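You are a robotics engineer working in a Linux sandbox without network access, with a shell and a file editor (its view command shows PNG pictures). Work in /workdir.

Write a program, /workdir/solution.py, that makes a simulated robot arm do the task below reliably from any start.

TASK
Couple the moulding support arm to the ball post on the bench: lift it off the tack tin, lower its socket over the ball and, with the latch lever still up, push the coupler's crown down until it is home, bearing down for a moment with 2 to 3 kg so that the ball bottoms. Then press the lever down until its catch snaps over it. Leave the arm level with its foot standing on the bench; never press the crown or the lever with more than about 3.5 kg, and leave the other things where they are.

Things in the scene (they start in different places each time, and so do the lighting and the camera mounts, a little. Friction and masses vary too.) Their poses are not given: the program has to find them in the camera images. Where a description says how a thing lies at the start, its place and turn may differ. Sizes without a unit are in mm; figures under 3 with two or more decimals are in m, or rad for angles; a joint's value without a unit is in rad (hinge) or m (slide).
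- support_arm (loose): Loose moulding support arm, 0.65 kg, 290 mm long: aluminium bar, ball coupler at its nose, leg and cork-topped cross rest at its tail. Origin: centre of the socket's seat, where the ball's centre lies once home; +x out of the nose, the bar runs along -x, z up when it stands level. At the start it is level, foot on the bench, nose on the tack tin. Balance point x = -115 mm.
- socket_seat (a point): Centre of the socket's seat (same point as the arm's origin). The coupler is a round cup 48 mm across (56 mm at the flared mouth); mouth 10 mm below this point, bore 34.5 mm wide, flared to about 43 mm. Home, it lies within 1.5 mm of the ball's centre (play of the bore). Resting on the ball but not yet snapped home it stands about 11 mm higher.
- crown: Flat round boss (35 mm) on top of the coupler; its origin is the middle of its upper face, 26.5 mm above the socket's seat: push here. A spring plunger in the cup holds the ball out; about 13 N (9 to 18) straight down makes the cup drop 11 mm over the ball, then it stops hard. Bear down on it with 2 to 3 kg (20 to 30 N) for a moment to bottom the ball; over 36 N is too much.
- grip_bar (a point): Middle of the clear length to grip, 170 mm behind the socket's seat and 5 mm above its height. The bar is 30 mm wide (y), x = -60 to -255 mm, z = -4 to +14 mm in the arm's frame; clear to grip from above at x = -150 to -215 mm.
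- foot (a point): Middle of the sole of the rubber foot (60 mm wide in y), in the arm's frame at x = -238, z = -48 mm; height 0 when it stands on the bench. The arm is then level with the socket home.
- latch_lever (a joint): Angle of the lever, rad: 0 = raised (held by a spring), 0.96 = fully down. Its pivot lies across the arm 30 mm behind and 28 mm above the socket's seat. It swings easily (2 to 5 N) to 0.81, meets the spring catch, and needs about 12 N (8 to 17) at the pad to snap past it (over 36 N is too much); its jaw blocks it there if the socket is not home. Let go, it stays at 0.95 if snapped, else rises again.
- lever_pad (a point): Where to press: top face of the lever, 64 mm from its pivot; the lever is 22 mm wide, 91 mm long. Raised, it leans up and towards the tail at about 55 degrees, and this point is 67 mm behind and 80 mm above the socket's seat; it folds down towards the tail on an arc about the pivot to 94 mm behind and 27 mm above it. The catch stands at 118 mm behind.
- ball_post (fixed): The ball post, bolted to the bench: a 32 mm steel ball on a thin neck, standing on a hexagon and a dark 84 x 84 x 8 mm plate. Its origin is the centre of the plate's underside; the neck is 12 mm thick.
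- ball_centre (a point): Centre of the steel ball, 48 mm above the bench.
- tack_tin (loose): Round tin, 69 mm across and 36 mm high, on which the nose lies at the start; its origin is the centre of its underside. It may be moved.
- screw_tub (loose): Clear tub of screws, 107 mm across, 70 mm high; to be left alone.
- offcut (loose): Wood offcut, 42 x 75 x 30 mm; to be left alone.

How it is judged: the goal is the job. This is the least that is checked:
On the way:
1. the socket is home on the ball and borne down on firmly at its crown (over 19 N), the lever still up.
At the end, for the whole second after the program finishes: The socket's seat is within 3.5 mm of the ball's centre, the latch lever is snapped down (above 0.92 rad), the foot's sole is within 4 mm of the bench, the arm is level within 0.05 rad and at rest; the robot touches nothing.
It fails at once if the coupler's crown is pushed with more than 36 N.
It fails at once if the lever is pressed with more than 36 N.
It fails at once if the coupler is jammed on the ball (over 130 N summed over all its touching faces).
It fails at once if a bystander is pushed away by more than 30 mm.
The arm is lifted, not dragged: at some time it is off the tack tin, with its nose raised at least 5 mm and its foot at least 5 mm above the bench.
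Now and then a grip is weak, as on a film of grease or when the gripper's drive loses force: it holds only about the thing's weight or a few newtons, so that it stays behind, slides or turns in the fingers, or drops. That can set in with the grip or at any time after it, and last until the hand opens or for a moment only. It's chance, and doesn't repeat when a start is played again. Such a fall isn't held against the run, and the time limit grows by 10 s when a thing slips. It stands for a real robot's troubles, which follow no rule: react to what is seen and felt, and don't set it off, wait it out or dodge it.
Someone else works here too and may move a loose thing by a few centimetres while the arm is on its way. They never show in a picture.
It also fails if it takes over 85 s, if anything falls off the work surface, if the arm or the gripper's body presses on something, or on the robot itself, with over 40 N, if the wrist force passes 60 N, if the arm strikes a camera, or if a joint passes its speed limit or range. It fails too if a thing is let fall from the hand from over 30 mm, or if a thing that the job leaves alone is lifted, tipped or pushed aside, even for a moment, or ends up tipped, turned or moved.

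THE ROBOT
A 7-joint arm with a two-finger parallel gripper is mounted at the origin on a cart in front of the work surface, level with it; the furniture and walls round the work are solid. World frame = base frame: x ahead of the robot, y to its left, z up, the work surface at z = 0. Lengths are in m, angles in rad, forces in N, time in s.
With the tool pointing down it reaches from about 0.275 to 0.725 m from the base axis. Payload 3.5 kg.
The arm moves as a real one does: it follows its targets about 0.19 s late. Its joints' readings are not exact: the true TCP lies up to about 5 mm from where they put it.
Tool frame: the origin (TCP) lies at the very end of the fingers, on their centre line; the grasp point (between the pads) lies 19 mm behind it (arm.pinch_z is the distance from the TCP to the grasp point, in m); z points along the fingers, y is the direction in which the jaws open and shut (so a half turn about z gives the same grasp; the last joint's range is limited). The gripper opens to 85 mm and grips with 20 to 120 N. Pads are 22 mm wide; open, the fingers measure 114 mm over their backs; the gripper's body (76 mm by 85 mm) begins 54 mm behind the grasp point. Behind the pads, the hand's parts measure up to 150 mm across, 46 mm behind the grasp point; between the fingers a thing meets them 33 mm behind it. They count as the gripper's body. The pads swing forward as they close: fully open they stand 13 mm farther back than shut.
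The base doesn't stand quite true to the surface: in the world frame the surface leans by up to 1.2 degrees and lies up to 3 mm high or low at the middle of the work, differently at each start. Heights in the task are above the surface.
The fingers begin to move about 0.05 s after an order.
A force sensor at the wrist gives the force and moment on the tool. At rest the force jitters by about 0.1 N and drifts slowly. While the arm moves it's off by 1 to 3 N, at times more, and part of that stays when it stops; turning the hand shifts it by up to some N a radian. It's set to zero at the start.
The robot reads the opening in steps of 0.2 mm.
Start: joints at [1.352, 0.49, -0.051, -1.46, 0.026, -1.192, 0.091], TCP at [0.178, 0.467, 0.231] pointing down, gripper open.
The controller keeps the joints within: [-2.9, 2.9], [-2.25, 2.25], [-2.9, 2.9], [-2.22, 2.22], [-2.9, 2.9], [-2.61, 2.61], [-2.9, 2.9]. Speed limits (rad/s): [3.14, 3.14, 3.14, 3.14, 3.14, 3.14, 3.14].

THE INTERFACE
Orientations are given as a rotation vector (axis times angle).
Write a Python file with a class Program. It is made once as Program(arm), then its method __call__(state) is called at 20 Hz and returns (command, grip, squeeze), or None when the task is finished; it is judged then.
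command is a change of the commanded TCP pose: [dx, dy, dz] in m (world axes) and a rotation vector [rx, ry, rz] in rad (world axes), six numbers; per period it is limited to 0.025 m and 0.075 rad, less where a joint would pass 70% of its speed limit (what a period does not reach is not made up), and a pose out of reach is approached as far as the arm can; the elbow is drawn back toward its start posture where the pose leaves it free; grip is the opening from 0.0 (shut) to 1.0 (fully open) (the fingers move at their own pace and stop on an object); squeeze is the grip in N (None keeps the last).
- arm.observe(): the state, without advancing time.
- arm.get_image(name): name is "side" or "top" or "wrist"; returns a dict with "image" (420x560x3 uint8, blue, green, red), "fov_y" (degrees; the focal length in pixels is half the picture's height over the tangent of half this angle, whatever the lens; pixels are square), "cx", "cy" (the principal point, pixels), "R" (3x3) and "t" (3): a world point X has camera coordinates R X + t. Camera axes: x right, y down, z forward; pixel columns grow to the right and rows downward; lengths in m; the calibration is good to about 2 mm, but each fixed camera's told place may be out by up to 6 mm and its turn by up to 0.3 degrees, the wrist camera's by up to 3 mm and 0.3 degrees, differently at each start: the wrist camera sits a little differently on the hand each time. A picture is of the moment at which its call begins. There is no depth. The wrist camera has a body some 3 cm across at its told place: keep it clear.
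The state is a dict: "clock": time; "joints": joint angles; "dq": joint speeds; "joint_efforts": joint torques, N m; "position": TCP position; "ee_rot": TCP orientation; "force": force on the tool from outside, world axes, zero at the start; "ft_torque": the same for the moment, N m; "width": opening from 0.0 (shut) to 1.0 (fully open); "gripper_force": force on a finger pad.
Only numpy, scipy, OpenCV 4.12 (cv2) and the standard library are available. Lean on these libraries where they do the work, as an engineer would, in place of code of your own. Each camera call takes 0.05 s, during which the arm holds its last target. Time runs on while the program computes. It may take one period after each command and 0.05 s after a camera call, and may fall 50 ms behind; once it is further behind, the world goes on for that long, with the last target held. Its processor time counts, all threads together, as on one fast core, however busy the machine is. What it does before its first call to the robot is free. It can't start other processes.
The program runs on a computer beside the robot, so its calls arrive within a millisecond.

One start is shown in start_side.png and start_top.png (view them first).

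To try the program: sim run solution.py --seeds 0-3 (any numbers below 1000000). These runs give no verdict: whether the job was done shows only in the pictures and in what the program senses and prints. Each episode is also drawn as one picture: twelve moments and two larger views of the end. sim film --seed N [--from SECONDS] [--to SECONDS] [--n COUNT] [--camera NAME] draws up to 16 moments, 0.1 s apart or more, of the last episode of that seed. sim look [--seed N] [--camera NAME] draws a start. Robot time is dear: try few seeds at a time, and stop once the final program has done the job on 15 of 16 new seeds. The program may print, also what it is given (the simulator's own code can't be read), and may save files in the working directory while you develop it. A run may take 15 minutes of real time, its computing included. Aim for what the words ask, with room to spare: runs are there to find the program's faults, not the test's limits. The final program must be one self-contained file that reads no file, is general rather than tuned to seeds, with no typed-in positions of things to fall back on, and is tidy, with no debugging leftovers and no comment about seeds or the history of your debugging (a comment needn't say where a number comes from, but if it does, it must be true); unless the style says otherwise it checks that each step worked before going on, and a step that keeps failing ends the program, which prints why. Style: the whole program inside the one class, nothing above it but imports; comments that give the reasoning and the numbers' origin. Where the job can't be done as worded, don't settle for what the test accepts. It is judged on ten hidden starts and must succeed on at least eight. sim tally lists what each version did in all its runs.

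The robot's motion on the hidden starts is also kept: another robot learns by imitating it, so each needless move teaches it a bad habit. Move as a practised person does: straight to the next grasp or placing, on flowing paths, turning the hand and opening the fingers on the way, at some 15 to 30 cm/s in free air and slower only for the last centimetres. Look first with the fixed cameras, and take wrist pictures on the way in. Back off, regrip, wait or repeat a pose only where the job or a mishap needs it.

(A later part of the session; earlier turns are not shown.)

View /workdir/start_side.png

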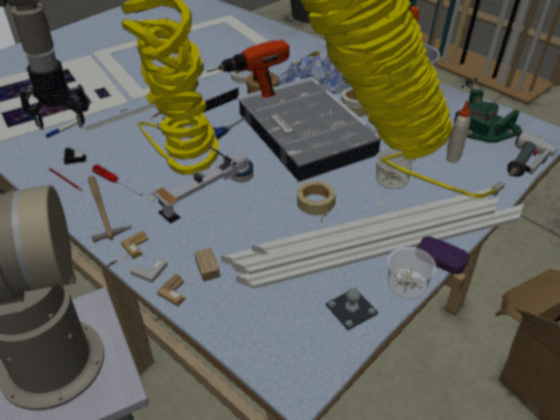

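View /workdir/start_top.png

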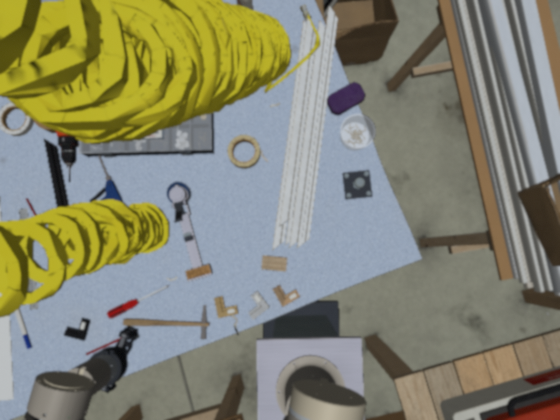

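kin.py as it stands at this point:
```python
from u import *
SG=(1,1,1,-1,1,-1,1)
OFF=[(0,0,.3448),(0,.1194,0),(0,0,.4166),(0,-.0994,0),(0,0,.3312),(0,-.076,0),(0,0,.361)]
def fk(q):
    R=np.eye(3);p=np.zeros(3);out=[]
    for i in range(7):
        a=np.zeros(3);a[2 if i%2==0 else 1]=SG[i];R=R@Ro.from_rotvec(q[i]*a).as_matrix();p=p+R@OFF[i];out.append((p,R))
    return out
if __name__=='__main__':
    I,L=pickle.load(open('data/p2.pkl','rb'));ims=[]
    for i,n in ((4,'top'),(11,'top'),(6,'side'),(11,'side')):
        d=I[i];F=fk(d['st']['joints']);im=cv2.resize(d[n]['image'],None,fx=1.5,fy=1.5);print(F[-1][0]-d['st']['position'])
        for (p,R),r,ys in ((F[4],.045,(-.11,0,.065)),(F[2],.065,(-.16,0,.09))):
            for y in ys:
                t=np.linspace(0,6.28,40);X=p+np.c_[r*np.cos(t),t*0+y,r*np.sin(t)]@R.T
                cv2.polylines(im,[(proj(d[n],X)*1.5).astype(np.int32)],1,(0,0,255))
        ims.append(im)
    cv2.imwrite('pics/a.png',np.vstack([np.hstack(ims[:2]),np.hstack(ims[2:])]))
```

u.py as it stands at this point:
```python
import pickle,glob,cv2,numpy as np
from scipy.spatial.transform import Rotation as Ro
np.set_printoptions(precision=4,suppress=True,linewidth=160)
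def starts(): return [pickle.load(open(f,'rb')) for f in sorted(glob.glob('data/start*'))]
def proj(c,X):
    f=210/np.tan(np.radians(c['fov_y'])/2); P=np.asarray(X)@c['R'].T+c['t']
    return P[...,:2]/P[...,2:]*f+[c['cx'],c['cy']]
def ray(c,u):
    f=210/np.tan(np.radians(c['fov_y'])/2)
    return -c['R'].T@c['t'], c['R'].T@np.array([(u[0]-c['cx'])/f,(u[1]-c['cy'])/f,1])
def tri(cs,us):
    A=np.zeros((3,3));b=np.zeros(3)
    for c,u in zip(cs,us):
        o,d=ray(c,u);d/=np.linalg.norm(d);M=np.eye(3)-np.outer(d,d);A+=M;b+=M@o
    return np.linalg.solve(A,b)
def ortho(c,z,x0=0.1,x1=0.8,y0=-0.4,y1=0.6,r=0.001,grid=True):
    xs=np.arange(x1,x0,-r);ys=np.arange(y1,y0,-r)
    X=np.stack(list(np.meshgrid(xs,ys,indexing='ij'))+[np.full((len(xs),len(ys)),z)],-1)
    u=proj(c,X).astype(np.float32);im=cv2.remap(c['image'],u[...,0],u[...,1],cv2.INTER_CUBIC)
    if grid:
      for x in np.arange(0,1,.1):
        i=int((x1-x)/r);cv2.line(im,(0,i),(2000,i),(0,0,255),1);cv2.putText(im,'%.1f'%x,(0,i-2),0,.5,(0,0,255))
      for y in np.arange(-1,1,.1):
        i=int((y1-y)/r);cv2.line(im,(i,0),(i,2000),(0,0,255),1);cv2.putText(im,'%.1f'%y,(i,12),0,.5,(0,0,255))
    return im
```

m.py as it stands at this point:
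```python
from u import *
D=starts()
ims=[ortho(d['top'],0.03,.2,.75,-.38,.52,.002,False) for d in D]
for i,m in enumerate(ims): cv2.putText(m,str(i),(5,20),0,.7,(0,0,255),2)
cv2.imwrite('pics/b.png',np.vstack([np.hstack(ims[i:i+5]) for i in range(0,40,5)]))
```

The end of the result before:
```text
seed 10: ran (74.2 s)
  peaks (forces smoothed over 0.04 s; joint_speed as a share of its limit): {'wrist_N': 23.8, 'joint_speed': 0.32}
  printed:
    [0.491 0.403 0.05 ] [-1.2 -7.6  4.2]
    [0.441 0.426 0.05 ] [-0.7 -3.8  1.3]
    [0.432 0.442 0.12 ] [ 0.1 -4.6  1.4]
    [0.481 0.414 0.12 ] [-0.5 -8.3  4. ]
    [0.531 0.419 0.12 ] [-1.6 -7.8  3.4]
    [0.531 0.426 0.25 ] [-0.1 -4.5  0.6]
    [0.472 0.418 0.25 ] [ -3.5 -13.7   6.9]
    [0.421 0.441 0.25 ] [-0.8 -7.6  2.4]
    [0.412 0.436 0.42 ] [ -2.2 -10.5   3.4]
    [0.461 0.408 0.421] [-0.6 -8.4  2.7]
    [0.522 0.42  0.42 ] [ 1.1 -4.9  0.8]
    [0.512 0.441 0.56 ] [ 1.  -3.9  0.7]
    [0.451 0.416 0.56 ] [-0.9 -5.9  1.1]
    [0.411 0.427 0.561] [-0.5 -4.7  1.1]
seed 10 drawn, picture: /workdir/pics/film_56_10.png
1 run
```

```bash
cd /workdir; cat > ctl.py <<'E'
from kin import *
Q0=np.array([1.352, 0.49, -0.051, -1.46, 0.026, -1.192, 0.091]);LIM=np.array([2.9,2.25,2.9,2.22,2.9,2.61,2.9])
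FL=np.diag([-1.,-1,1])
def jac(q):
    F=fk(q);p=F[-1][0];J=np.zeros((6,7));o=np.zeros(3)
    for i,(e,R) in enumerate(F):
        a=R[:,2 if i%2==0 else 1]*SG[i];J[:3,i]=np.cross(a,p-o);J[3:,i]=a;o=e
    return p,F[-1][1]@FL,J
def step(q,p,R,k,w):
    for it in range(3):
        pp,RR,J=jac(q);e=np.r_[p-pp,Ro.from_matrix(R@RR.T).as_rotvec()];Jp=np.linalg.pinv(J)
        dq=Jp@e
        if it==0: dq+=k*(np.eye(7)-Jp@J)@(w*(Q0-q))
        q=q+dq
    return q
if __name__=='__main__':
    I,L=pickle.load(open('data/p2.pkl','rb'));L=L[:250]
    Q=np.array([s['joints'] for s,_,_ in L])
    for w in ([1]*7,[0,0,1,0,0,0,0],[0,1,1,1,1,1,0],[0,0,1,0,1,0,0]):
      for k in (0,.01,.03,.1):
        q=Q[0];E=[]
        for s,_,_ in L: q=step(q,s['position'],Ro.from_rotvec(s['ee_rot']).as_matrix(),k,np.array(w));E.append(q)
        print(w,k,np.abs(np.array(E)-Q).mean(0))
    T=np.array([s['clock'] for s,_,_ in L])[:170];P=np.array([s['position'] for s,_,_ in L])[:170];C=np.array([c for _,c,_ in L])[:171]
    t=np.arange(0,T[-1]+.01,.005)
    Cs=C[1:][np.clip(np.searchsorted(T,t+1e-6)-1,0,169)]
    for d in (0,.03,.06,.09,.12,.15):
      for tau in (.02,.05,.08,.11,.14,.17):
        x=C[0].copy();X=[]
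        for i in range(len(t)): X.append(x);x=x+(Cs[max(i-int(round(d/.005)),0)]-x)*(1-np.exp(-.005/tau))
        e=np.array(X)[np.round(T/.005).astype(int)]-P
        if e.std()<.0016:print(d,tau,e.std(0),np.abs(e).max())
    for i in range(20,60): print(T[i],(P[i]-C[i])*1000)
    a=I[9]['wrist'];b=I[10]['wrist']
E
python3 ctl.py
```

```text
[1, 1, 1, 1, 1, 1, 1] 0 [0.0345 0.0201 0.0544 0.0235 0.0436 0.0107 0.0344]
[1, 1, 1, 1, 1, 1, 1] 0.01 [0.0558 0.0331 0.0894 0.0387 0.0717 0.0192 0.0559]
[1, 1, 1, 1, 1, 1, 1] 0.03 [0.0819 0.0471 0.1311 0.0554 0.0998 0.0319 0.0766]
[1, 1, 1, 1, 1, 1, 1] 0.1 [0.1019 0.0585 0.1622 0.0675 0.1214 0.0422 0.0929]
[0, 0, 1, 0, 0, 0, 0] 0 [0.0345 0.0201 0.0544 0.0235 0.0436 0.0107 0.0344]
[0, 0, 1, 0, 0, 0, 0] 0.01 [0.0183 0.008  0.0275 0.0116 0.0178 0.0069 0.0145]
[0, 0, 1, 0, 0, 0, 0] 0.03 [0.0542 0.0326 0.0807 0.0376 0.0758 0.0099 0.0615]
[0, 0, 1, 0, 0, 0, 0] 0.1 [0.1394 0.0712 0.1936 0.0835 0.1518 0.0281 0.1234]
[0, 1, 1, 1, 1, 1, 0] 0 [0.0345 0.0201 0.0544 0.0235 0.0436 0.0107 0.0344]
[0, 1, 1, 1, 1, 1, 0] 0.01 [0.0176 0.0094 0.0268 0.0111 0.0194 0.0055 0.0154]
[0, 1, 1, 1, 1, 1, 0] 0.03 [0.0068 0.0029 0.0101 0.0041 0.0059 0.0026 0.0048]
[0, 1, 1, 1, 1, 1, 0] 0.1 [0.0393 0.0191 0.0579 0.0231 0.0364 0.0128 0.029 ]
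[0, 0, 1, 0, 1, 0, 0] 0 [0.0345 0.0201 0.0544 0.0235 0.0436 0.0107 0.0344]
[0, 0, 1, 0, 1, 0, 0] 0.01 [0.0214 0.0082 0.0316 0.0127 0.0175 0.0087 0.0144]
[0, 0, 1, 0, 1, 0, 0] 0.03 [0.0398 0.0227 0.0588 0.0261 0.0504 0.0093 0.0411]
[0, 0, 1, 0, 1, 0, 0] 0.1 [0.0665 0.039  0.0927 0.0398 0.0783 0.0085 0.0634]
0.03 0.17 [0.0016 0.0012 0.0015] 0.004227405665609668
0.06 0.14 [0.0012 0.0009 0.0014] 0.003539923862393185
0.09 0.11 [0.001  0.0008 0.0014] 0.0031785061620842603
0.12 0.08 [0.0012 0.0008 0.0014] 0.003559732765253343
0.15 0.05 [0.0012 0.0008 0.0014] 0.004839540780799068
1.0 [-20.3218  29.4977  -1.7764]
1.05 [-19.7189  28.6278  -1.6449]
1.1 [-18.9223  27.4703  -1.4958]
1.15 [-17.9372  26.0285  -1.3318]
1.2 [-16.761   24.3091  -1.1473]
1.25 [-15.3942  22.3125  -0.943 ]
1.3 [-13.832   20.0339  -0.7176]
1.35 [-12.0736  17.4809  -0.4657]
1.4 [-10.1174  14.6501  -0.186 ]
1.45 [-7.9589 11.5432  0.1233]
1.5 [-5.5969  8.1614  0.4641]
1.55 [-3.3923  5.082   0.7803]
1.6 [-1.7885  3.0548  0.907 ]
1.65 [-0.8092  1.9325  0.8334]
1.7 [-0.1857  1.3232  0.7149]
1.75 [0.2181 0.9159 0.5854]
1.8 [0.4165 0.6613 0.4966]
1.85 [0.6229 0.3437 0.4841]
1.9 [0.8336 0.0012 0.5169]
1.95 [ 1.1917 -0.4844  0.5836]
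2.0 [ 1.3769 -0.7628  0.5902]
2.05 [ 1.318  -0.6574  0.5185]
2.1 [ 1.2589 -0.5529  0.4476]
2.3 [ 0.6384 -0.3197  0.3501]
2.35 [-1.1711  0.4092  0.3462]
2.4 [-3.893   1.4759  0.3185]
2.45 [-7.2484  2.5136  0.2294]
2.5 [-10.8266   3.3028   0.1984]
2.55 [-14.1007   4.1202   0.3083]
2.6 [-17.0729   5.6258   0.5361]
2.65 [-20.0838   7.3526   0.6163]
2.7 [-22.831    8.8515   0.5952]
2.75 [-25.3666   9.959    0.5088]
2.8 [-27.67    10.8407   0.4347]
2.85 [-29.695   11.6117   0.3674]
2.9 [-31.3861  12.3156   0.3432]
2.95 [-32.7479  12.9107   0.3228]
3.0 [-33.7854  13.3737   0.2931]
3.05 [-34.4749  13.7134   0.2605]
3.1 [-34.7627  13.9899   0.2457]
```

```bash
cd /workdir; cat > part_a.py <<'E'
import cv2
import numpy as np
from scipy.spatial.transform import Rotation


class Program:
    """Couples the moulding support arm ("the support") to the ball post.

    The job is one generator, run(), which yields once a control period. Poses are 4x4
    matrices. Lengths are in m, except part sizes, which are in mm where marked.
    """

    class GiveUp(Exception):
        """A step keeps failing: the program ends and says why."""

    class Mishap(Exception):
        """A step went wrong in a way that a fresh grasp can put right."""

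    # The support, in its own frame (from the task's description).
    SEAT_HEIGHT = 0.048                  # above the bench, standing level; the ball's too
    PROUD = 0.011                        # how much higher it rests before it is pushed home
    CROWN = np.array([0, 0, 0.0265])
    PIVOT = np.array([-0.030, 0, 0.028])
    LEVER_UP = 0.96                      # slope of the raised lever; latched it lies flat
    FOOT_X = -0.238
    BAR_Z = 0.005
    BAR_WIDTH = 0.030
    CORK = np.array([-0.240, 0, 0.025])  # middle of the cork, triangulated from wrist pictures

    # The robot: each joint's axis and the link after it, fitted to logged joints and TCP poses.
    AXES = np.array([[0, 0, 1], [0, 1, 0], [0, 0, 1], [0, -1, 0], [0, 0, 1], [0, -1, 0], [0, 0, 1]])
    LINKS = np.array([[0, 0, 0.3448], [0, 0.1194, 0], [0, 0, 0.4166], [0, -0.0994, 0],
                      [0, 0, 0.3312], [0, -0.076, 0], [0, 0, 0.361]])
    STROKE = 0.085
    # Balls (x, y, z, radius) that cover the hand in the tool frame: fingers, knuckles, body,
    # camera and the barrel up to the wrist.
    HAND = np.array([[0, 0.035, -0.02, 0.016], [0, -0.035, -0.02, 0.016],
                     [0, 0.053, -0.07, 0.022], [0, -0.053, -0.07, 0.022], [0, 0, -0.11, 0.047],
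                     [0.065, -0.021, -0.144, 0.02], [0, 0, -0.19, 0.042], [0, 0, -0.27, 0.042]])
    TIP = np.array([0.011, 0.007])       # half the shut fingertips' end face, in tool x and y

    # The coiled air hose that hangs down to the bench is solid. Felt with the fingertips, it is
    # a column of this radius whose axis leans toward the robot by this much per metre of height.
    HOSE_RADIUS = 0.082
    HOSE_LEAN = np.array([-0.07, 0])

    OPEN = 0.066       # leaves 18 mm either side of the bar
    PAD_DEPTH = 0.016  # fingertips below the bar's middle: they stay above the 30 mm offcut
    LIFT = 0.055       # the foot clears the offcut by 25 mm, the socket's mouth the ball by 29
    MAP_STEP = 0.003   # cell of the bench map, about one pixel of the top camera

    # ------------------------------------------------------------------ geometry

    @staticmethod
    def pose(place=(0, 0, 0), yaw=0.0, pitch=0.0, roll=0.0):
        """One pose, or a stack of them if any argument is a stack. Pitch > 0 is nose down."""
        angles = np.stack(np.broadcast_arrays(yaw, pitch, roll), -1)
        out = np.zeros(np.broadcast_shapes(np.shape(place)[:-1], angles.shape[:-1]) + (4, 4))
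        turn = Rotation.from_euler('ZYX', angles.reshape(-1, 3)).as_matrix()
        out[..., :3, :3] = turn.reshape(angles.shape[:-1] + (3, 3))
        out[..., :3, 3] = place
        out[..., 3, 3] = 1
        return out

    @staticmethod
    def apply(pose, points):
        """Points of a frame, in the frame's parent."""
        return points @ np.swapaxes(pose[..., :3, :3], -1, -2) + pose[..., None, :3, 3]

    @staticmethod
    def difference(goal, start):
        """The shift and the rotation vector, in world axes, from one pose to another."""
        turn = Rotation.from_matrix(goal[:3, :3] @ start[:3, :3].T).as_rotvec()
        return np.r_[goal[:3, 3] - start[:3, 3], turn]

    @staticmethod
    def moved(pose, shift, turn=(0, 0, 0), about=None):
        """The pose turned about a world point (its own origin by default), then shifted."""
        out = pose.copy()
        spin = Rotation.from_rotvec(turn).as_matrix()
        about = pose[:3, 3] if about is None else about
        out[:3, :3] = spin @ pose[:3, :3]
        out[:3, 3] = about + spin @ (pose[:3, 3] - about) + shift
        return out

    @staticmethod
    def yaw_of(pose):
        return np.arctan2(pose[1, 0], pose[0, 0])

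    def hand_of(self, state):
        return self.moved(np.eye(4), state['position'], state['ee_rot'])

    def hand_pose(self, place, back=0.0, right=0.0):
        """A hand in the support's frame: jaws across the bar, camera toward the nose, the wrist
        leaning back toward the tail and over to the right."""
        return self.pose(place, 0.0, -np.asarray(back), np.pi + np.asarray(right))

    # ------------------------------------------------------------------ pictures

    @staticmethod
    def project(picture, points):
        seen = points @ picture['R'].T + picture['t']
        return seen[..., :2] / np.maximum(seen[..., 2:], 0.01) * picture['f'] + picture['c']

    @staticmethod
    def unproject(picture, pixels, height):
        """Where the pixels' rays meet a level plane."""
        eye = -picture['t'] @ picture['R']
        rays = np.c_[(pixels - picture['c']) / picture['f'], np.ones(len(pixels))] @ picture['R']
        return eye + rays * (height - eye[2]) / rays[:, 2:]

    @staticmethod
    def sample(image, pixels):
        """Image values at a 2-D array of pixels; 0 outside the frame."""
        return cv2.remap(image, pixels.astype(np.float32), None, cv2.INTER_LINEAR)

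    def develop(self, name, shot, state):
        """Turn a shot into two maps, 'dark' and 'orange', that are 0 on the bench whatever the
        light, and a mask, 'clear', of what neither the robot nor a hose hides."""
        image = shot['image']
        height, width = image.shape[:2]
        picture = dict(name=name, R=np.array(shot['R']), t=np.array(shot['t']),
                       f=height / 2 / np.tan(np.radians(shot['fov_y']) / 2),
                       c=np.array([shot['cx'], shot['cy']]), hand=self.hand_of(state))
        hsv = cv2.cvtColor(cv2.blur(image, (3, 3)), cv2.COLOR_BGR2HSV)
        yellow = cv2.inRange(hsv, (23, 150, 30), (36, 255, 255))
        picture['hose'] = cv2.morphologyEx(yellow, cv2.MORPH_OPEN, np.ones((3, 3)))
        clear = (cv2.dilate(picture['hose'], np.ones((5, 5))) == 0).astype(np.uint8)
        self.mask_robot(picture, clear, state)
        picture['clear'] = clear

        # The bench fills most of the robot's reach, and is the bluest big thing in it.
        rows, columns = np.mgrid[4:height:8, 4:width:8].reshape(2, -1)
        spots = self.unproject(picture, np.c_[columns, rows], 0.0)
        reach = np.hypot(spots[:, 0], spots[:, 1])
        near = (clear[rows, columns] > 0) & (reach < 0.8) & (spots[:, 0] > 0.2)
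        colours = image[rows, columns][near if near.sum() > 50 else slice(None)] + 1.0
        blueness = colours[:, 0] / colours[:, 2]
        bench = np.median(colours[blueness >= np.median(blueness)], axis=0)
        mix = np.array([[-1 / 3, -1 / 3, -1 / 3], [-1, 0, 1]]) / bench
        maps = cv2.transform(image.astype(np.float32), np.c_[mix, [1, 0]])
        picture['dark'], picture['orange'] = cv2.split(cv2.GaussianBlur(maps, (0, 0), 0.7))
        return picture

    def mask_robot(self, picture, clear, state):
        hand, gap = picture['hand'], state['width'] * self.STROKE / 2
        if picture['name'] == 'wrist':
            # The hand fills the frame below the fingertips, but for the gap between open pads.
            corners = np.array([[0.014, 0.003 - gap, 0], [0.014, gap - 0.003, 0]])
            (left, row), (right, _) = self.project(picture, self.apply(hand, corners)).astype(int)
            between = clear[row:350, left:right].copy()
            clear[row:] = 0
            if gap > 0.025:
                clear[row:350, left:right] = between
            return
        turn, end, frames = np.eye(3), np.zeros(3), []
        for axis, link, angle in zip(self.AXES, self.LINKS, state['joints']):
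            turn = turn @ cv2.Rodrigues(axis * float(angle))[0]
            end = end + turn @ link
            frames.append((end, turn[:, 1]))
        (shoulder, _), (elbow, across), (forearm, _), (wrist, housing) = frames[1:5]
        palm, = self.apply(hand, np.array([[0, 0, -0.11]]))
        rods = [(shoulder, elbow, 0.085), (elbow + 0.06 * across, elbow - 0.12 * across, 0.08),
                (forearm, wrist, 0.065), (wrist + 0.05 * housing, frames[5][0], 0.06),
                (frames[5][0], palm, 0.05)]
        for side in (-1, 1):
            knuckle, tip = self.apply(hand, np.array([[0, side * 0.05, -0.075],
                                                      [0, side * (gap + 0.004), -0.008]]))
            rods += [(palm, knuckle, 0.028), (knuckle, tip, 0.017)]
        for start, stop, radius in rods:
            ends = np.array([start, stop])
            depth = max((ends @ picture['R'][2] + picture['t'][2]).min(), 0.2)
            first, second = self.project(picture, ends).round().astype(int).tolist()
            cv2.line(clear, first, second, 0, int(2 * radius * picture['f'] / depth))

    # ------------------------------------------------------------------ models of the things

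    @staticmethod
    def box(x0, x1, half_y, z0, z1):
        """Corners of a box that is symmetric in y; sizes in mm."""
        return np.array([[x, y, z] for x in (x0, x1) for y in (-half_y, half_y)
                         for z in (z0, z1)]) / 1000

    @staticmethod
    def drum(radius, z0, z1):
        """Corners of an upright cylinder on the origin; sizes in mm."""
        return np.array([[radius * np.cos(a), radius * np.sin(a), z] for z in (z0, z1)
                         for a in np.arange(10) * np.pi / 5]) / 1000

    def lever_frame(self, slope):
        """Origin on the pivot, -x along the lever's top face."""
        return self.pose(self.PIVOT, pitch=slope)

    def support_parts(self):
        """Convex parts from bottom to top, each with the map in which its outline shows (bare
        aluminium looks like the bench and only hides other parts). Sizes that the task does
        not give were measured in wrist pictures."""
        lever = self.lever_frame(self.LEVER_UP)
        return [(self.box(-252, -224, 30, -48, -38), 'dark'),                 # foot
                (self.box(-250, -226, 15, -38, -4), None),                    # leg
                (self.box(-255, -60, 15, -4, 14), None),                      # bar
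                (self.drum(25, -10, 26), None),                               # cup
                (self.box(-254, -226, 37, 25, 25), 'orange'),                 # cork
                (self.box(-141.5, -128.7, 12, 14, 35), 'dark'),               # catch
                (self.box(-126, -120, 12, 31, 38), None),                     # its roller
                (self.apply(lever, self.box(-94, -18, 11, -5, 0)), 'dark'),   # lever
                (self.apply(lever, self.box(-94, -86, 14, -5, 2)), None),     # its rounded end
                (self.apply(lever, self.box(-22, 7, 20, -8, 7)), None)]       # its hinge

    def post_parts(self):
        """The plate, and the ball that hides some of it; the origin is the ball's centre."""
        return [(self.box(-42, 42, 42, -48, -40), 'dark'), (self.drum(17, -14, 14), None)]

    def support_marks(self):
        """Groups of spots on the support, each with a map and the sign it should show there."""
        def spots(xs, ys, z):
            return np.array([[x, y, z] for x in xs for y in ys]) / 1000
        lever = self.lever_frame(self.LEVER_UP)
        return [(spots((-246, -234), (-28, 0, 28), 25), 'orange', 1),
                (np.r_[spots((-264, -216), (-26, 26), 25), spots([-240], (-47, 47), 25)],
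                 'orange', -1),
                (spots([-135], (-7, 0, 7), 33), 'dark', 1),
                (spots((-205, -185, -165), [0], 14), 'dark', -1),
                (self.apply(lever, spots((-80, -60, -40), (-5, 5), 0)), 'dark', 1),
                (spots((-190, -135, -90), (-42, 42), 14), 'dark', -1)]

    def post_marks(self):
        def ring(middle, corner, z):
            return np.array([[r * np.cos(k * np.pi / 4), r * np.sin(k * np.pi / 4), z]
                             for k, r in enumerate([middle, corner] * 4)]) / 1000
        return [(ring(34, 29, -40), 'dark', 1), (ring(50, 68, -48), 'dark', -1),
                (ring(4, 4, 8), 'dark', -0.3)]

    # ------------------------------------------------------------------ finding things

    def likeness(self, marks, poses, pictures):
        """How well each pose puts the marks on their colours, averaged over the pictures."""
        points = self.apply(poses, np.concatenate([spots for spots, _, _ in marks]))
        total = np.zeros(len(poses))
        for picture in pictures:
            pixels, first = self.project(picture, points), 0
            for spots, shade, sign in marks:
                group = pixels[:, first:first + len(spots)]
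                first += len(spots)
                # Black counts no more than dark grey, so the blackest thing does not win.
                value = np.clip(self.sample(picture[shade], group), 0, 0.55)
                total += sign * (value * self.sample(picture['clear'], group)).mean(1)
        return total / len(pictures)

    def search(self, marks, anchor, places, yaws, pitch, pictures):
        """The best pose with the anchor point on one of the places, and its likeness."""
        poses = self.pose(places[:, None], yaws[None], pitch).reshape(-1, 4, 4)
        poses = poses @ self.pose(-anchor)
        score = np.concatenate([self.likeness(marks, poses[k:k + 8000], pictures)
                                for k in range(0, len(poses), 8000)])
        return poses[score.argmax()], score.max()

    def patches(self, picture, shade, level, height):
        """Places within reach, on a 6 mm lattice, where a map is above a level."""
        xs, ys = np.meshgrid(np.arange(0.2, 0.74, 0.006), np.arange(-0.6, 0.6, 0.006))
        places = np.dstack([xs, ys, np.full_like(xs, height)])
        pixels = self.project(picture, places)
        shown = (self.sample(picture[shade], pixels) > level) * self.sample(picture['clear'], pixels)
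        return places[(cv2.erode(shown, np.ones((2, 2))) > 0) & (np.hypot(xs, ys) < 0.76)]

    def outline(self, parts, pose, picture):
        """The parts' visible outlines: world points, outward picture normals, map names."""
        labels = np.zeros_like(picture['clear'])
        points, normals, owners = [], [], []
        for number, (corners, shade) in enumerate(parts, 1):
            corners = self.apply(pose, corners)
            pixels = self.project(picture, corners)
            hull = cv2.convexHull(pixels.astype(np.float32), returnPoints=False).ravel()
            cv2.fillConvexPoly(labels, pixels[hull].round().astype(np.int32), number)
            for a, b in zip(hull, np.roll(hull, -1)) if shade else ():
                along = pixels[b] - pixels[a]
                length = np.hypot(*along)
                count = min(int(length / 3), 8)
                if count:
                    share = (np.arange(count)[:, None] + 1) / (count + 1)
                    points.append(corners[a] + share * (corners[b] - corners[a]))
                    normals += [(along[1] / length, -along[0] / length)] * count
                    owners += [number] * count
        if not points:
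            return np.zeros((0, 3)), np.zeros((0, 2)), np.zeros(0)
        points, normals, owners = np.concatenate(points), np.array(normals), np.array(owners)
        beside = self.project(picture, points)[:, None] + normals[:, None] * [[-2], [0], [2]]
        above = cv2.remap(labels, beside.astype(np.float32), None, cv2.INTER_NEAREST)
        shown = (above.max(1) <= owners) & (self.sample(picture['clear'], beside).min(1) > 0)
        shades = np.array([str(shade) for _, shade in parts])[owners - 1]
        return points[shown], normals[shown], shades[shown]

    def edge_misses(self, parts, pose, picture, window):
        """For each outline point, how many pixels outward the real edge lies (NaN: none within
        the window), and how many pixels outward the point goes per metre it is moved."""
        points, normals, shades = self.outline(parts, pose, picture)
        if not len(points):
            return points, np.zeros(0), points
        seen = points @ picture['R'].T + picture['t']
        scale = picture['f'] / seen[:, 2:]
        span = max(window * np.median(scale), 2.0)
        steps = np.arange(-np.ceil(span) - 1, np.ceil(span) + 1.1, 0.5)
        lines = self.project(picture, points)[:, None] + normals[:, None] * steps[:, None]
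        profile = np.where((shades == 'dark')[:, None], self.sample(picture['dark'], lines),
                           self.sample(picture['orange'], lines))
        fall, steps = profile[:, :-2] - profile[:, 2:], steps[1:-1]
        best = (fall * np.exp(-0.5 * (steps / span) ** 2))[:, 1:-1].argmax(1) + 1
        before, peak, after = (fall[np.arange(len(best)), best + k] for k in (-1, 0, 1))
        between = 0.25 * (after - before) / np.maximum(2 * peak - before - after, 1e-6)
        misses = np.where(peak > 0.05, steps[best] + np.clip(between, -0.5, 0.5), np.nan)
        inward = (normals * seen[:, :2]).sum(1) / seen[:, 2]
        return points, misses, (scale * np.c_[normals, -inward]) @ picture['R']

    def fit(self, *things):
        """Fit outlines to edges; a generator that rests between rounds to spread the work.

        A thing is (parts, pose, centre, spread, pictures); spread is the uncertainty of its
        shift and of its turn about the centre, along its own axes. Each camera gets an unknown
        sideways shift too. Things seen by the same camera share it, so their relative place
        is free of that camera's error. Returns the poses and how many outline points fit each.
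        """
        doubt = dict(top=0.006, side=0.006, wrist=0.0015)
        slots = {name: 6 * len(things) + 2 * k for k, name in enumerate(doubt)}
        spread = np.r_[np.concatenate([thing[3] for thing in things]),
                       np.repeat(list(doubt.values()), 2)]
        change = np.zeros(len(spread))

        def placed(k):
            _, pose, centre, _, _ = things[k]
            return pose @ self.moved(np.eye(4), *change[6 * k:6 * k + 6].reshape(2, 3), centre)

        for window in (0.009, 0.007, 0.004, 0.002, 0.002):
            normal, pull = np.diag(spread ** -2.0), -change / spread ** 2
            fitting = np.zeros(len(things), int)
            for k, (parts, _, centre, _, pictures) in enumerate(things):
                pose = placed(k)
                for picture in pictures:
                    slot = slots[picture['name']]
                    picture = dict(picture, t=picture['t'] + np.r_[change[slot:slot + 2], 0])
                    points, misses, gain = self.edge_misses(parts, pose, picture, window)
                    found = ~np.isnan(misses)
                    points, misses, gain = points[found], misses[found], gain[found]
                    own = gain @ pose[:3, :3]
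                    rows = np.zeros((len(misses), len(spread)))
                    lever_arm = (points - pose[:3, 3]) @ pose[:3, :3] - centre
                    rows[:, 6 * k:6 * k + 6] = np.c_[own, np.cross(lever_arm, own)]
                    rows[:, slot:slot + 2] = gain @ picture['R'][:2].T
                    # An edge is trusted to a pixel or to the model's 1 mm, whichever is more,
                    # and hardly at all if it is far out in the window.
                    per_metre = np.linalg.norm(gain, axis=1)
                    noise = np.maximum(0.8, 0.001 * per_metre)
                    wide = np.maximum(0.8, 0.5 * window * per_metre)
                    weight = 1 / noise ** 2 / (1 + (misses / wide) ** 2)
                    normal += rows.T @ (rows * weight[:, None])
                    pull += rows.T @ (misses * weight)
                    fitting[k] += (np.abs(misses) < 1.2 * noise).sum()
            change += np.linalg.solve(normal, pull)
            yield
        return [placed(k) for k in range(len(things))], fitting

    @staticmethod
    def at_once(work):
        """Run a generator to its end without resting, and give its result."""
        while True:
            try:
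                next(work)
            except StopIteration as end:
                return end.value

    def post_thing(self):
        """The post for fit(), in the first pictures, where nothing hides it."""
        spread = [0.01, 0.01, 0.005, 0.01, 0.01, 0.1]
        return self.post_parts(), self.post, np.zeros(3), spread, self.first_pictures

    def find_post(self):
        top = self.first_pictures[0]
        places = self.patches(top, 'dark', 0.05, self.SEAT_HEIGHT)
        # Only where there is dark plate all round is it worth trying turns.
        plate, _, _ = self.post_marks()
        places = places[np.argsort(-self.likeness([plate], self.pose(places), [top]))[:1200]]
        self.post, score = self.search(self.post_marks(), np.zeros(3), places,
                                       np.radians(np.arange(0, 90, 15)), 0.0, self.first_pictures)
        (self.post,), (fitting,) = self.at_once(self.fit(self.post_thing()))
        self.note('post', score, fitting)
        if score < 0.15 or fitting < 25:
            raise self.GiveUp('the ball post is not to be seen')

    def find_support(self, pictures, fallen=False):
        """Search the whole bench by the cork. A support that has fallen lies nose down by up to
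        0.16 rad (mouth on the bench), or tail up on something."""
        marks = self.support_marks()
        places = np.concatenate([self.patches(picture, 'orange', 0.4, self.SEAT_HEIGHT + self.CORK[2])
                                 for picture in pictures if picture['name'] != 'side'])
        if not len(places):
            return None
        yaws = np.radians(np.arange(-180, 180, 5))
        pose, score = self.search(marks, self.CORK, places, yaws, 0.1 * fallen, pictures)
        spread = [0.01, 0.01, 0.015, 0.1, 0.12, 0.08] if fallen else self.STANDING
        (pose,), (fitting,) = self.at_once(
            self.fit((self.support_parts(), pose, self.CORK / 2, spread, pictures)))
        self.note('support', score, fitting, len(places))
        return pose if score > 0.3 and fitting >= 25 else None

    STANDING = [0.01, 0.01, 0.005, 0.012, 0.012, 0.08]

    def find_hose(self, top):
        """Seen from above, a hanging column runs away from the point under the camera, so its
        yellow pixel nearest that point is the near side of its lowest coil."""
        rows, columns = np.nonzero(top['hose'])
        if not len(rows):
            return np.full(2, np.inf)
        under = (-top['t'] @ top['R'])[:2]
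        outward = self.unproject(top, np.c_[columns, rows], 0.03)[:, :2] - under
        distance = np.linalg.norm(outward, axis=1)
        nearest = outward[distance < distance.min() + 0.01].mean(0)
        return under + nearest / np.linalg.norm(nearest) * (distance.min() + self.HOSE_RADIUS)

    def map_bench(self, top):
        """Update, where the picture shows it, the map of bare bench, and from it each cell's
        distance to the nearest thing or edge. Cell (i, j) is at x = i, y = j - 200 steps."""
        i, j = np.mgrid[0:330, -200:200]
        pixels = self.project(top, np.dstack([i, j, 0 * i]) * self.MAP_STEP)
        shown = self.sample(top['clear'], pixels) > 0
        dark, orange = (cv2.blur(self.sample(top[k], pixels), (3, 3)) for k in ('dark', 'orange'))
        bare = (np.abs(dark) < 0.16) & (np.abs(orange) < 0.09)
        self.bare = np.where(shown, bare, self.bare).astype(np.uint8)
        # Specks and shavings under about 10 mm wide are nothing to stand clear of.
        solid = cv2.morphologyEx(self.bare, cv2.MORPH_CLOSE, np.ones((4, 4)))
        inside, outside = (cv2.distanceTransform(m, cv2.DIST_L2, 5) for m in (solid, 1 - solid))
        self.room = (inside - outside) * self.MAP_STEP

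    # ------------------------------------------------------------------ planning

    def posture(self, hands):
        """For hand poses: the gap between robot and hose, and the shoulder-to-wrist span.

        The controller keeps the elbow up, about in the plane of the base axis and the wrist.
        The last hinge lies across both forearm and tool, and its housing stands out 148 mm
        to the left of the tool's axis: that is what comes nearest the hose."""
        upper, fore = self.LINKS[2, 2], self.LINKS[4, 2]
        tool = hands[..., :3, 2]
        wrist = hands[..., :3, 3] - self.LINKS[6, 2] * tool
        left = np.cross([0, 0, 1], wrist)
        for _ in range(3):
            left = left / np.linalg.norm(left, axis=-1, keepdims=True)
            x, y, z = np.moveaxis(wrist - self.LINKS[5, 1] * left - self.LINKS[0], -1, 0)
            span = np.sqrt(x * x + y * y + z * z)
            bend = np.arccos(np.clip((span ** 2 + fore ** 2 - upper ** 2) / (2 * span * fore), -1, 1))
            slope, bearing = np.arcsin(z / span) - bend, np.arctan2(y, x)
            forearm = np.stack([np.cos(slope) * np.cos(bearing), np.cos(slope) * np.sin(bearing),
                                np.sin(slope)], -1)
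            left = np.cross(forearm, tool)
        left = left / np.linalg.norm(left, axis=-1, keepdims=True)
        links = np.stack([wrist + a * left - b * forearm
                          for a, b in ((0, 0), (0.06, 0), (0.12, 0), (0.076, 0.09), (0.076, 0.18))], -2)
        balls = np.concatenate([self.apply(hands, self.HAND[:, :3]), links], -2)
        radii = np.r_[self.HAND[:, 3], 0.05, 0.05, 0.055, 0.058, 0.06]
        axis = self.hose + balls[..., 2:] * self.HOSE_LEAN
        gap = np.linalg.norm(balls[..., :2] - axis, axis=-1) - radii - self.HOSE_RADIUS
        return gap.min(-1), span

    @staticmethod
    def shortfall(value, wanted, unit):
        return (np.maximum(wanted - value, 0) / unit) ** 2

    def posture_cost(self, hands):
        """Wanted: 35 mm from the hose, and a span well inside the 0.341 to 0.748 m that the
        elbow's range allows."""
        gap, span = self.posture(hands)
        return (self.shortfall(gap, 0.035, 0.008) + self.shortfall(span, 0.365, 0.005)
                + self.shortfall(-span, -0.715, 0.006))

    def room_at(self, points):
        cells = points[..., 1::-1] / self.MAP_STEP + [200, 0]
        return self.sample(self.room, cells)

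    def berths(self):
        """The ways the support could lie on the ball, and what speaks against each: the foot
        needs bare bench all round, and the bar and fingers had better be over bare bench too."""
        ball = self.post[:3, 3]
        yaws = np.arctan2(ball[1], ball[0]) + np.radians(np.arange(-90, 91, 2))
        poses = self.pose(ball, yaws)
        sole = np.array([[self.FOOT_X + x, y, 0] for x in (-0.014, 0.014) for y in (-0.03, 0, 0.03)])
        under = np.array([[x, y, 0] for x in (-0.09, -0.13, -0.17, -0.21) for y in (-0.025, 0.025)])
        cost = (self.shortfall(self.room_at(self.apply(poses, sole)).min(1), 0.03, 0.007)
                + self.shortfall(self.room_at(self.apply(poses, under)).min(1), 0.01, 0.02))
        return poses, cost

    def press_leans(self, berths):
        """For each berth, the least lean of the hand (back, right) that keeps the wrist clear
        at the crown, at the lever and over the raised lever between them; and its cost."""
        leans = np.radians([[back, right] for back in (0, 8) for right in range(0, 36, 7)])
        stops = np.array([[0, 0, 0.03], [-0.09, 0, 0.03], [-0.09, 0, 0.13]])
        hands = self.hand_pose(stops[:, None], leans[:, 0], leans[:, 1])
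        cost = self.posture_cost(berths[:, None, None] @ hands).max(1)
        cost = cost + (leans ** 2 / [0.2 ** 2, 0.3 ** 2]).sum(1)
        return leans[cost.argmin(1)], cost.min(1)

    def plan(self, support, grasps):
        """Choose a grasp (hand in the support's frame) and a berth together: leaning back gets
        the wrist away from the hose but folds the elbow, and the lean cannot change in the hand."""
        berths, cost = self.berths()
        good = np.argsort(cost)[:40]
        berths, cost = berths[good], cost[good]
        leans, press_cost = self.press_leans(berths)
        turn = np.arccos(np.clip(berths[:, :3, 0] @ support[:3, 0], -1, 1))
        cost = cost + press_cost + (turn / 0.7) ** 2
        resting = berths @ self.pose([0, 0, self.PROUD], pitch=self.PROUD / self.FOOT_X)
        cost = cost + self.posture_cost(resting @ grasps[:, None])
        # Upright and near the balance point, the pads have the least moment to hold.
        middle = grasps[:, :3, 3] - self.PAD_DEPTH * grasps[:, :3, 2]
        awkward = (grasps[:, 0, 2] / 0.3) ** 2 + ((middle[:, 0] + 0.162) / 0.015) ** 2
        cost = cost + (self.posture_cost(support @ grasps) + awkward)[:, None]
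        grasp, berth = np.unravel_index(cost.argmin(), cost.shape)
        self.berth_yaw, self.lean = self.yaw_of(berths[berth]), leans[berth]
        self.note('plan', cost.min())
        return grasps[grasp]

    def grasp_choices(self):
        """Pads within the bar's clear length; leaning back 27 degrees at most, the gripper's
        body still passes over the cross rest."""
        along, back = np.meshgrid([-0.162, -0.172, -0.182, -0.192], np.radians(np.arange(-6, 28, 3)))
        middles = np.c_[along.ravel(), np.zeros(along.size), np.full(along.size, self.BAR_Z)]
        return self.hand_pose(middles, back.ravel()) @ self.pose([0, 0, self.PAD_DEPTH])

    def note(self, *a):
        print(*a)
E
cat > t1.py <<'E'
from u import *
import time
from part_a import Program
D=starts();ims=[]
for s,d in enumerate(D):
    P=Program();N=[];P.note=lambda *a:N.append([round(float(x),2) for x in a[1:]]);t=time.process_time()
    pics=[P.develop(n,d[n],d['st']) for n in('top','side')];P.first_pictures=pics;t1=time.process_time()
    P.find_post();t2=time.process_time();S=P.find_support(pics);t3=time.process_time();P.hose=P.find_hose(pics[0]);P.bare=0;P.map_bench(pics[0])
    G=P.plan(S,P.grasp_choices());t4=time.process_time()
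    B=P.pose(P.post[:3,3],P.berth_yaw)
    sole=np.array([[P.FOOT_X + x, y, 0] for x in (-0.014, 0.014) for y in (-0.03, 0, 0.03)])
    print(s,N,'post',P.post[:3,3].round(3),'S',S[:3,3].round(3),'yaw %.0f->%.0f gx %.3f tilt %.0f'%(np.degrees(P.yaw_of(S)),np.degrees(P.berth_yaw),G[0,3]-.016*G[0,2],np.degrees(np.arcsin(G[0,2]))),np.degrees(P.lean),np.round(P.posture(S@G),3),np.round(P.posture(B@G),3),'foot %.3f'%P.room_at(P.apply(B,sole)[None]).min())
    im=ortho(d['top'],0.0,.2,.75,-.38,.52,.002,False);f=lambda X:np.c_[(.52-X[:,1])/.002,(.75-X[:,0])/.002].astype(np.int32)
    xs,ys=np.meshgrid(np.arange(.75,.2,-.002),np.arange(.52,-.38,-.002),indexing='ij');im[P.room_at(np.dstack([xs,ys,xs]))<=0]//=2
    cv2.polylines(im,[f(P.apply(B,sole[[0,2,5,3]])),f(P.apply(B,np.array([[0,0,0],[-.238,0,0]])))],1,(0,0,255),2);cv2.polylines(im,[f(P.apply(S,np.array([[0,0,0],[-.238,0,0]])))],1,(0,255,0),1)
    cv2.putText(im,str(s),(5,20),0,.7,(0,0,255),2);ims.append(im)
print(P.hose,np.diff([t,t1,t2,t3,t4]))
cv2.imwrite('pics/b.png',np.vstack([np.hstack(ims[i:i+5]) for i in range(0,40,5)]))
E
python3 t1.py
```

```text
0 [[0.38, 58.0], [1.24, 53.0, 152.0], [3.28]] post [0.604 0.386 0.048] S [ 0.644 -0.157  0.04 ] yaw -24->25 gx -0.162 tilt 3 [ 0. 21.] [0.332 0.481] [0.016 0.535] foot 0.078
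1 [[0.38, 60.0], [1.17, 59.0, 208.0], [4.67]] post [ 0.531 -0.102  0.044] S [0.628 0.281 0.042] yaw 19->-25 gx -0.162 tilt -3 [0. 0.] [0.041 0.545] [0.3   0.402] foot 0.017
2 [[0.38, 55.0], [1.41, 59.0, 184.0], [1.29]] post [0.586 0.349 0.049] S [ 0.633 -0.107  0.042] yaw 0->29 gx -0.162 tilt 0 [ 0. 14.] [0.356 0.481] [0.036 0.518] foot 0.062
3 [[0.44, 58.0], [1.2, 54.0, 136.0], [7.18]] post [ 0.536 -0.126  0.045] S [0.599 0.3   0.043] yaw -1->-27 gx -0.172 tilt 0 [0. 0.] [0.022 0.518] [0.294 0.382] foot 0.017
4 [[0.43, 55.0], [1.29, 58.0, 212.0], [0.8]] post [0.629 0.33  0.045] S [ 0.654 -0.109  0.043] yaw 1->12 gx -0.162 tilt 3 [ 0. 14.] [0.365 0.488] [0.016 0.534] foot 0.098
5 [[0.44, 59.0], [1.44, 59.0, 202.0], [14.26]] post [ 0.591 -0.166  0.044] S [0.597 0.307 0.045] yaw -15->-12 gx -0.182 tilt 18 [0. 0.] [0.01  0.452] [0.455 0.348] foot 0.023
6 [[0.37, 57.0], [1.32, 54.0, 159.0], [0.56]] post [0.546 0.212 0.049] S [ 0.636 -0.203  0.045] yaw -1->-27 gx -0.162 tilt 0 [0. 7.] [0.453 0.515] [0.055 0.489] foot 0.030
7 [[0.42, 59.0], [1.36, 64.0, 191.0], [0.23]] post [ 0.53  -0.188  0.044] S [0.563 0.244 0.045] yaw -22->-38 gx -0.162 tilt 0 [0. 0.] [0.034 0.51 ] [0.337 0.407] foot 0.028
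8 [[0.45, 58.0], [1.46, 63.0, 231.0], [0.26]] post [0.552 0.251 0.046] S [ 0.611 -0.178  0.041] yaw -7->-20 gx -0.162 tilt 0 [0. 7.] [0.404 0.476] [0.047 0.499] foot 0.033
9 [[0.4, 56.0], [0.83, 53.0, 199.0], [18.91]] post [ 0.629 -0.136  0.045] S [0.607 0.354 0.043] yaw -8->2 gx -0.192 tilt 27 [0. 0.] [0.007 0.417] [0.494 0.389] foot 0.046
10 [[0.34, 59.0], [1.36, 61.0, 160.0], [0.28]] post [0.531 0.192 0.048] S [ 0.664 -0.167  0.041] yaw -13->-34 gx -0.162 tilt 0 [0. 0.] [0.387 0.522] [0.066 0.484] foot 0.029
11 [[0.38, 57.0], [1.29, 59.0, 175.0], [0.18]] post [0.595 0.23  0.048] S [ 0.62  -0.142  0.042] yaw -22->-17 gx -0.162 tilt 0 [0. 7.] [0.322 0.472] [0.022 0.517] foot 0.066
12 [[0.45, 60.0], [1.37, 60.0, 198.0], [0.0]] post [ 0.576 -0.173  0.046] S [0.588 0.176 0.043] yaw -24->-25 gx -0.162 tilt 0 [0. 0.] [0.058 0.497] [0.355 0.439] foot 0.035
13 [[0.39, 60.0], [1.09, 63.0, 162.0], [6.74]] post [ 0.631 -0.16   0.045] S [0.59  0.258 0.044] yaw -32->-28 gx -0.162 tilt 6 [0. 0.] [0.014 0.542] [0.319 0.45 ] foot 0.030
14 [[0.41, 56.0], [0.99, 48.0, 171.0], [0.03]] post [ 0.645 -0.188  0.044] S [0.589 0.338 0.043] yaw 5->4 gx -0.162 tilt 3 [0. 0.] [0.039 0.514] [0.455 0.504] foot 0.045
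15 [[0.47, 57.0], [1.01, 55.0, 165.0], [0.27]] post [0.537 0.247 0.046] S [ 0.667 -0.166  0.038] yaw -11->-23 gx -0.162 tilt 0 [0. 7.] [0.394 0.525] [0.06  0.494] foot 0.030
16 [[0.38, 55.0], [1.32, 66.0, 191.0], [0.03]] post [ 0.555 -0.216  0.047] S [0.562 0.153 0.044] yaw -26->-31 gx -0.162 tilt 0 [0. 0.] [0.075 0.468] [0.373 0.433] foot 0.029
17 [[0.43, 57.0], [1.24, 58.0, 192.0], [0.56]] post [0.483 0.177 0.046] S [ 0.645 -0.175  0.04 ] yaw -14->-44 gx -0.162 tilt 0 [0. 0.] [0.392 0.504] [0.088 0.463] foot 0.031
18 [[0.44, 59.0], [1.13, 50.0, 139.0], [1.12]] post [ 0.546 -0.202  0.045] S [0.569 0.304 0.046] yaw 4->-38 gx -0.162 tilt 0 [0. 0.] [0.054 0.496] [0.351 0.427] foot 0.035
19 [[0.44, 60.0], [1.17, 61.0, 170.0], [4.36]] post [ 0.529 -0.106  0.044] S [0.575 0.274 0.044] yaw -15->-27 gx -0.162 tilt 0 [0. 0.] [0.038 0.518] [0.295 0.382] foot 0.016
20 [[0.41, 57.0], [1.27, 53.0, 96.0], [0.35]] post [ 0.569 -0.148  0.048] S [0.601 0.261 0.044] yaw 5->-19 gx -0.162 tilt 0 [0. 0.] [0.043 0.5  ] [0.336 0.423] foot 0.031
21 [[0.37, 55.0], [1.05, 65.0, 166.0], [0.68]] post [0.521 0.31  0.045] S [ 0.655 -0.182  0.039] yaw -24->-19 gx -0.162 tilt 0 [ 0. 14.] [0.374 0.517] [0.037 0.514] foot 0.039
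22 [[0.44, 58.0], [1.25, 52.0, 192.0], [0.78]] post [ 0.662 -0.176  0.047] S [0.556 0.368 0.046] yaw 7->7 gx -0.162 tilt 15 [0. 0.] [0.034 0.415] [0.466 0.475] foot 0.069
23 [[0.37, 57.0], [1.24, 52.0, 142.0], [2.87]] post [0.542 0.344 0.046] S [ 0.638 -0.134  0.042] yaw -17->30 gx -0.162 tilt 0 [ 0. 21.] [0.33  0.488] [0.066 0.477] foot 0.030
24 [[0.4, 60.0], [1.26, 55.0, 176.0], [0.57]] post [ 0.587 -0.127  0.044] S [0.625 0.332 0.045] yaw 17->-10 gx -0.162 tilt 6 [0. 0.] [0.045 0.505] [0.348 0.395] foot 0.030
25 [[0.37, 57.0], [1.34, 60.0, 169.0], [0.68]] post [0.562 0.313 0.048] S [ 0.649 -0.139  0.045] yaw -0->5 gx -0.162 tilt 0 [ 0. 14.] [0.387 0.51 ] [0.045 0.497] foot 0.034
26 [[0.42, 57.0], [1.28, 60.0, 184.0], [0.5]] post [0.573 0.294 0.045] S [ 0.615 -0.122  0.043] yaw 19->25 gx -0.162 tilt 0 [0. 7.] [0.427 0.492] [0.075 0.479] foot 0.061
27 [[0.45, 58.0], [1.3, 57.0, 183.0], [0.28]] post [ 0.555 -0.153  0.045] S [0.6   0.202 0.043] yaw -9->-29 gx -0.162 tilt 0 [0. 0.] [0.063 0.492] [0.321 0.416] foot 0.029
28 [[0.42, 59.0], [1.29, 54.0, 179.0], [0.8]] post [0.577 0.307 0.044] S [ 0.644 -0.138  0.04 ] yaw -21->-6 gx -0.162 tilt 0 [ 0. 14.] [0.336 0.496] [0.026 0.524] foot 0.042
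29 [[0.45, 57.0], [1.56, 69.0, 198.0], [0.17]] post [0.521 0.199 0.047] S [ 0.607 -0.163  0.041] yaw -18->-35 gx -0.162 tilt 0 [0. 0.] [0.358 0.464] [0.061 0.483] foot 0.036
30 [[0.44, 56.0], [1.49, 60.0, 174.0], [0.82]] post [0.581 0.344 0.047] S [ 0.643 -0.14   0.045] yaw 15->31 gx -0.162 tilt 0 [ 0. 14.] [0.427 0.519] [0.03 0.51] foot 0.070
31 [[0.43, 57.0], [0.84, 56.0, 205.0], [1.8]] post [ 0.555 -0.153  0.044] S [0.628 0.326 0.044] yaw 14->-29 gx -0.172 tilt 3 [0. 0.] [0.034 0.517] [0.315 0.385] foot 0.029
32 [[0.44, 59.0], [1.31, 54.0, 200.0], [3.82]] post [ 0.62  -0.179  0.044] S [0.561 0.333 0.043] yaw -14->-12 gx -0.182 tilt 21 [0. 0.] [0.029 0.427] [0.456 0.381] foot 0.043
33 [[0.42, 59.0], [1.29, 53.0, 176.0], [0.46]] post [ 0.56  -0.166  0.045] S [0.592 0.292 0.042] yaw -0->-27 gx -0.162 tilt 3 [0. 0.] [0.049 0.498] [0.337 0.4  ] foot 0.033
34 [[0.41, 59.0], [1.39, 56.0, 197.0], [0.0]] post [0.584 0.2   0.046] S [ 0.645 -0.138  0.043] yaw 2->3 gx -0.162 tilt 0 [0. 0.] [0.392 0.506] [0.099 0.461] foot 0.043
35 [[0.41, 57.0], [1.12, 58.0, 231.0], [0.0]] post [ 0.618 -0.137  0.044] S [0.551 0.258 0.043] yaw 19->20 gx -0.162 tilt 0 [0. 0.] [0.111 0.445] [0.444 0.499] foot 0.037
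36 [[0.42, 57.0], [1.38, 54.0, 179.0], [0.75]] post [0.636 0.319 0.047] S [ 0.612 -0.119  0.045] yaw 7->17 gx -0.162 tilt 3 [ 0. 14.] [0.386 0.458] [0.019 0.531] foot 0.102
37 [[0.41, 59.0], [0.94, 56.0, 189.0], [1.07]] post [ 0.542 -0.192  0.047] S [0.585 0.309 0.042] yaw 5->-35 gx -0.162 tilt 0 [0. 0.] [0.035 0.512] [0.346 0.418] foot 0.029
38 [[0.44, 56.0], [1.42, 67.0, 178.0], [0.79]] post [0.649 0.314 0.046] S [ 0.646 -0.129  0.045] yaw 1->2 gx -0.162 tilt 6 [ 0. 14.] [0.382 0.467] [0.016 0.537] foot 0.100
39 [[0.42, 60.0], [1.48, 63.0, 190.0], [0.0]] post [ 0.669 -0.183  0.045] S [0.585 0.155 0.043] yaw -23->-23 gx -0.162 tilt 0 [0. 0.] [0.072 0.481] [0.365 0.531] foot 0.047
[0.49   0.4983] [0.0098 0.0323 0.0695 0.0224]
```

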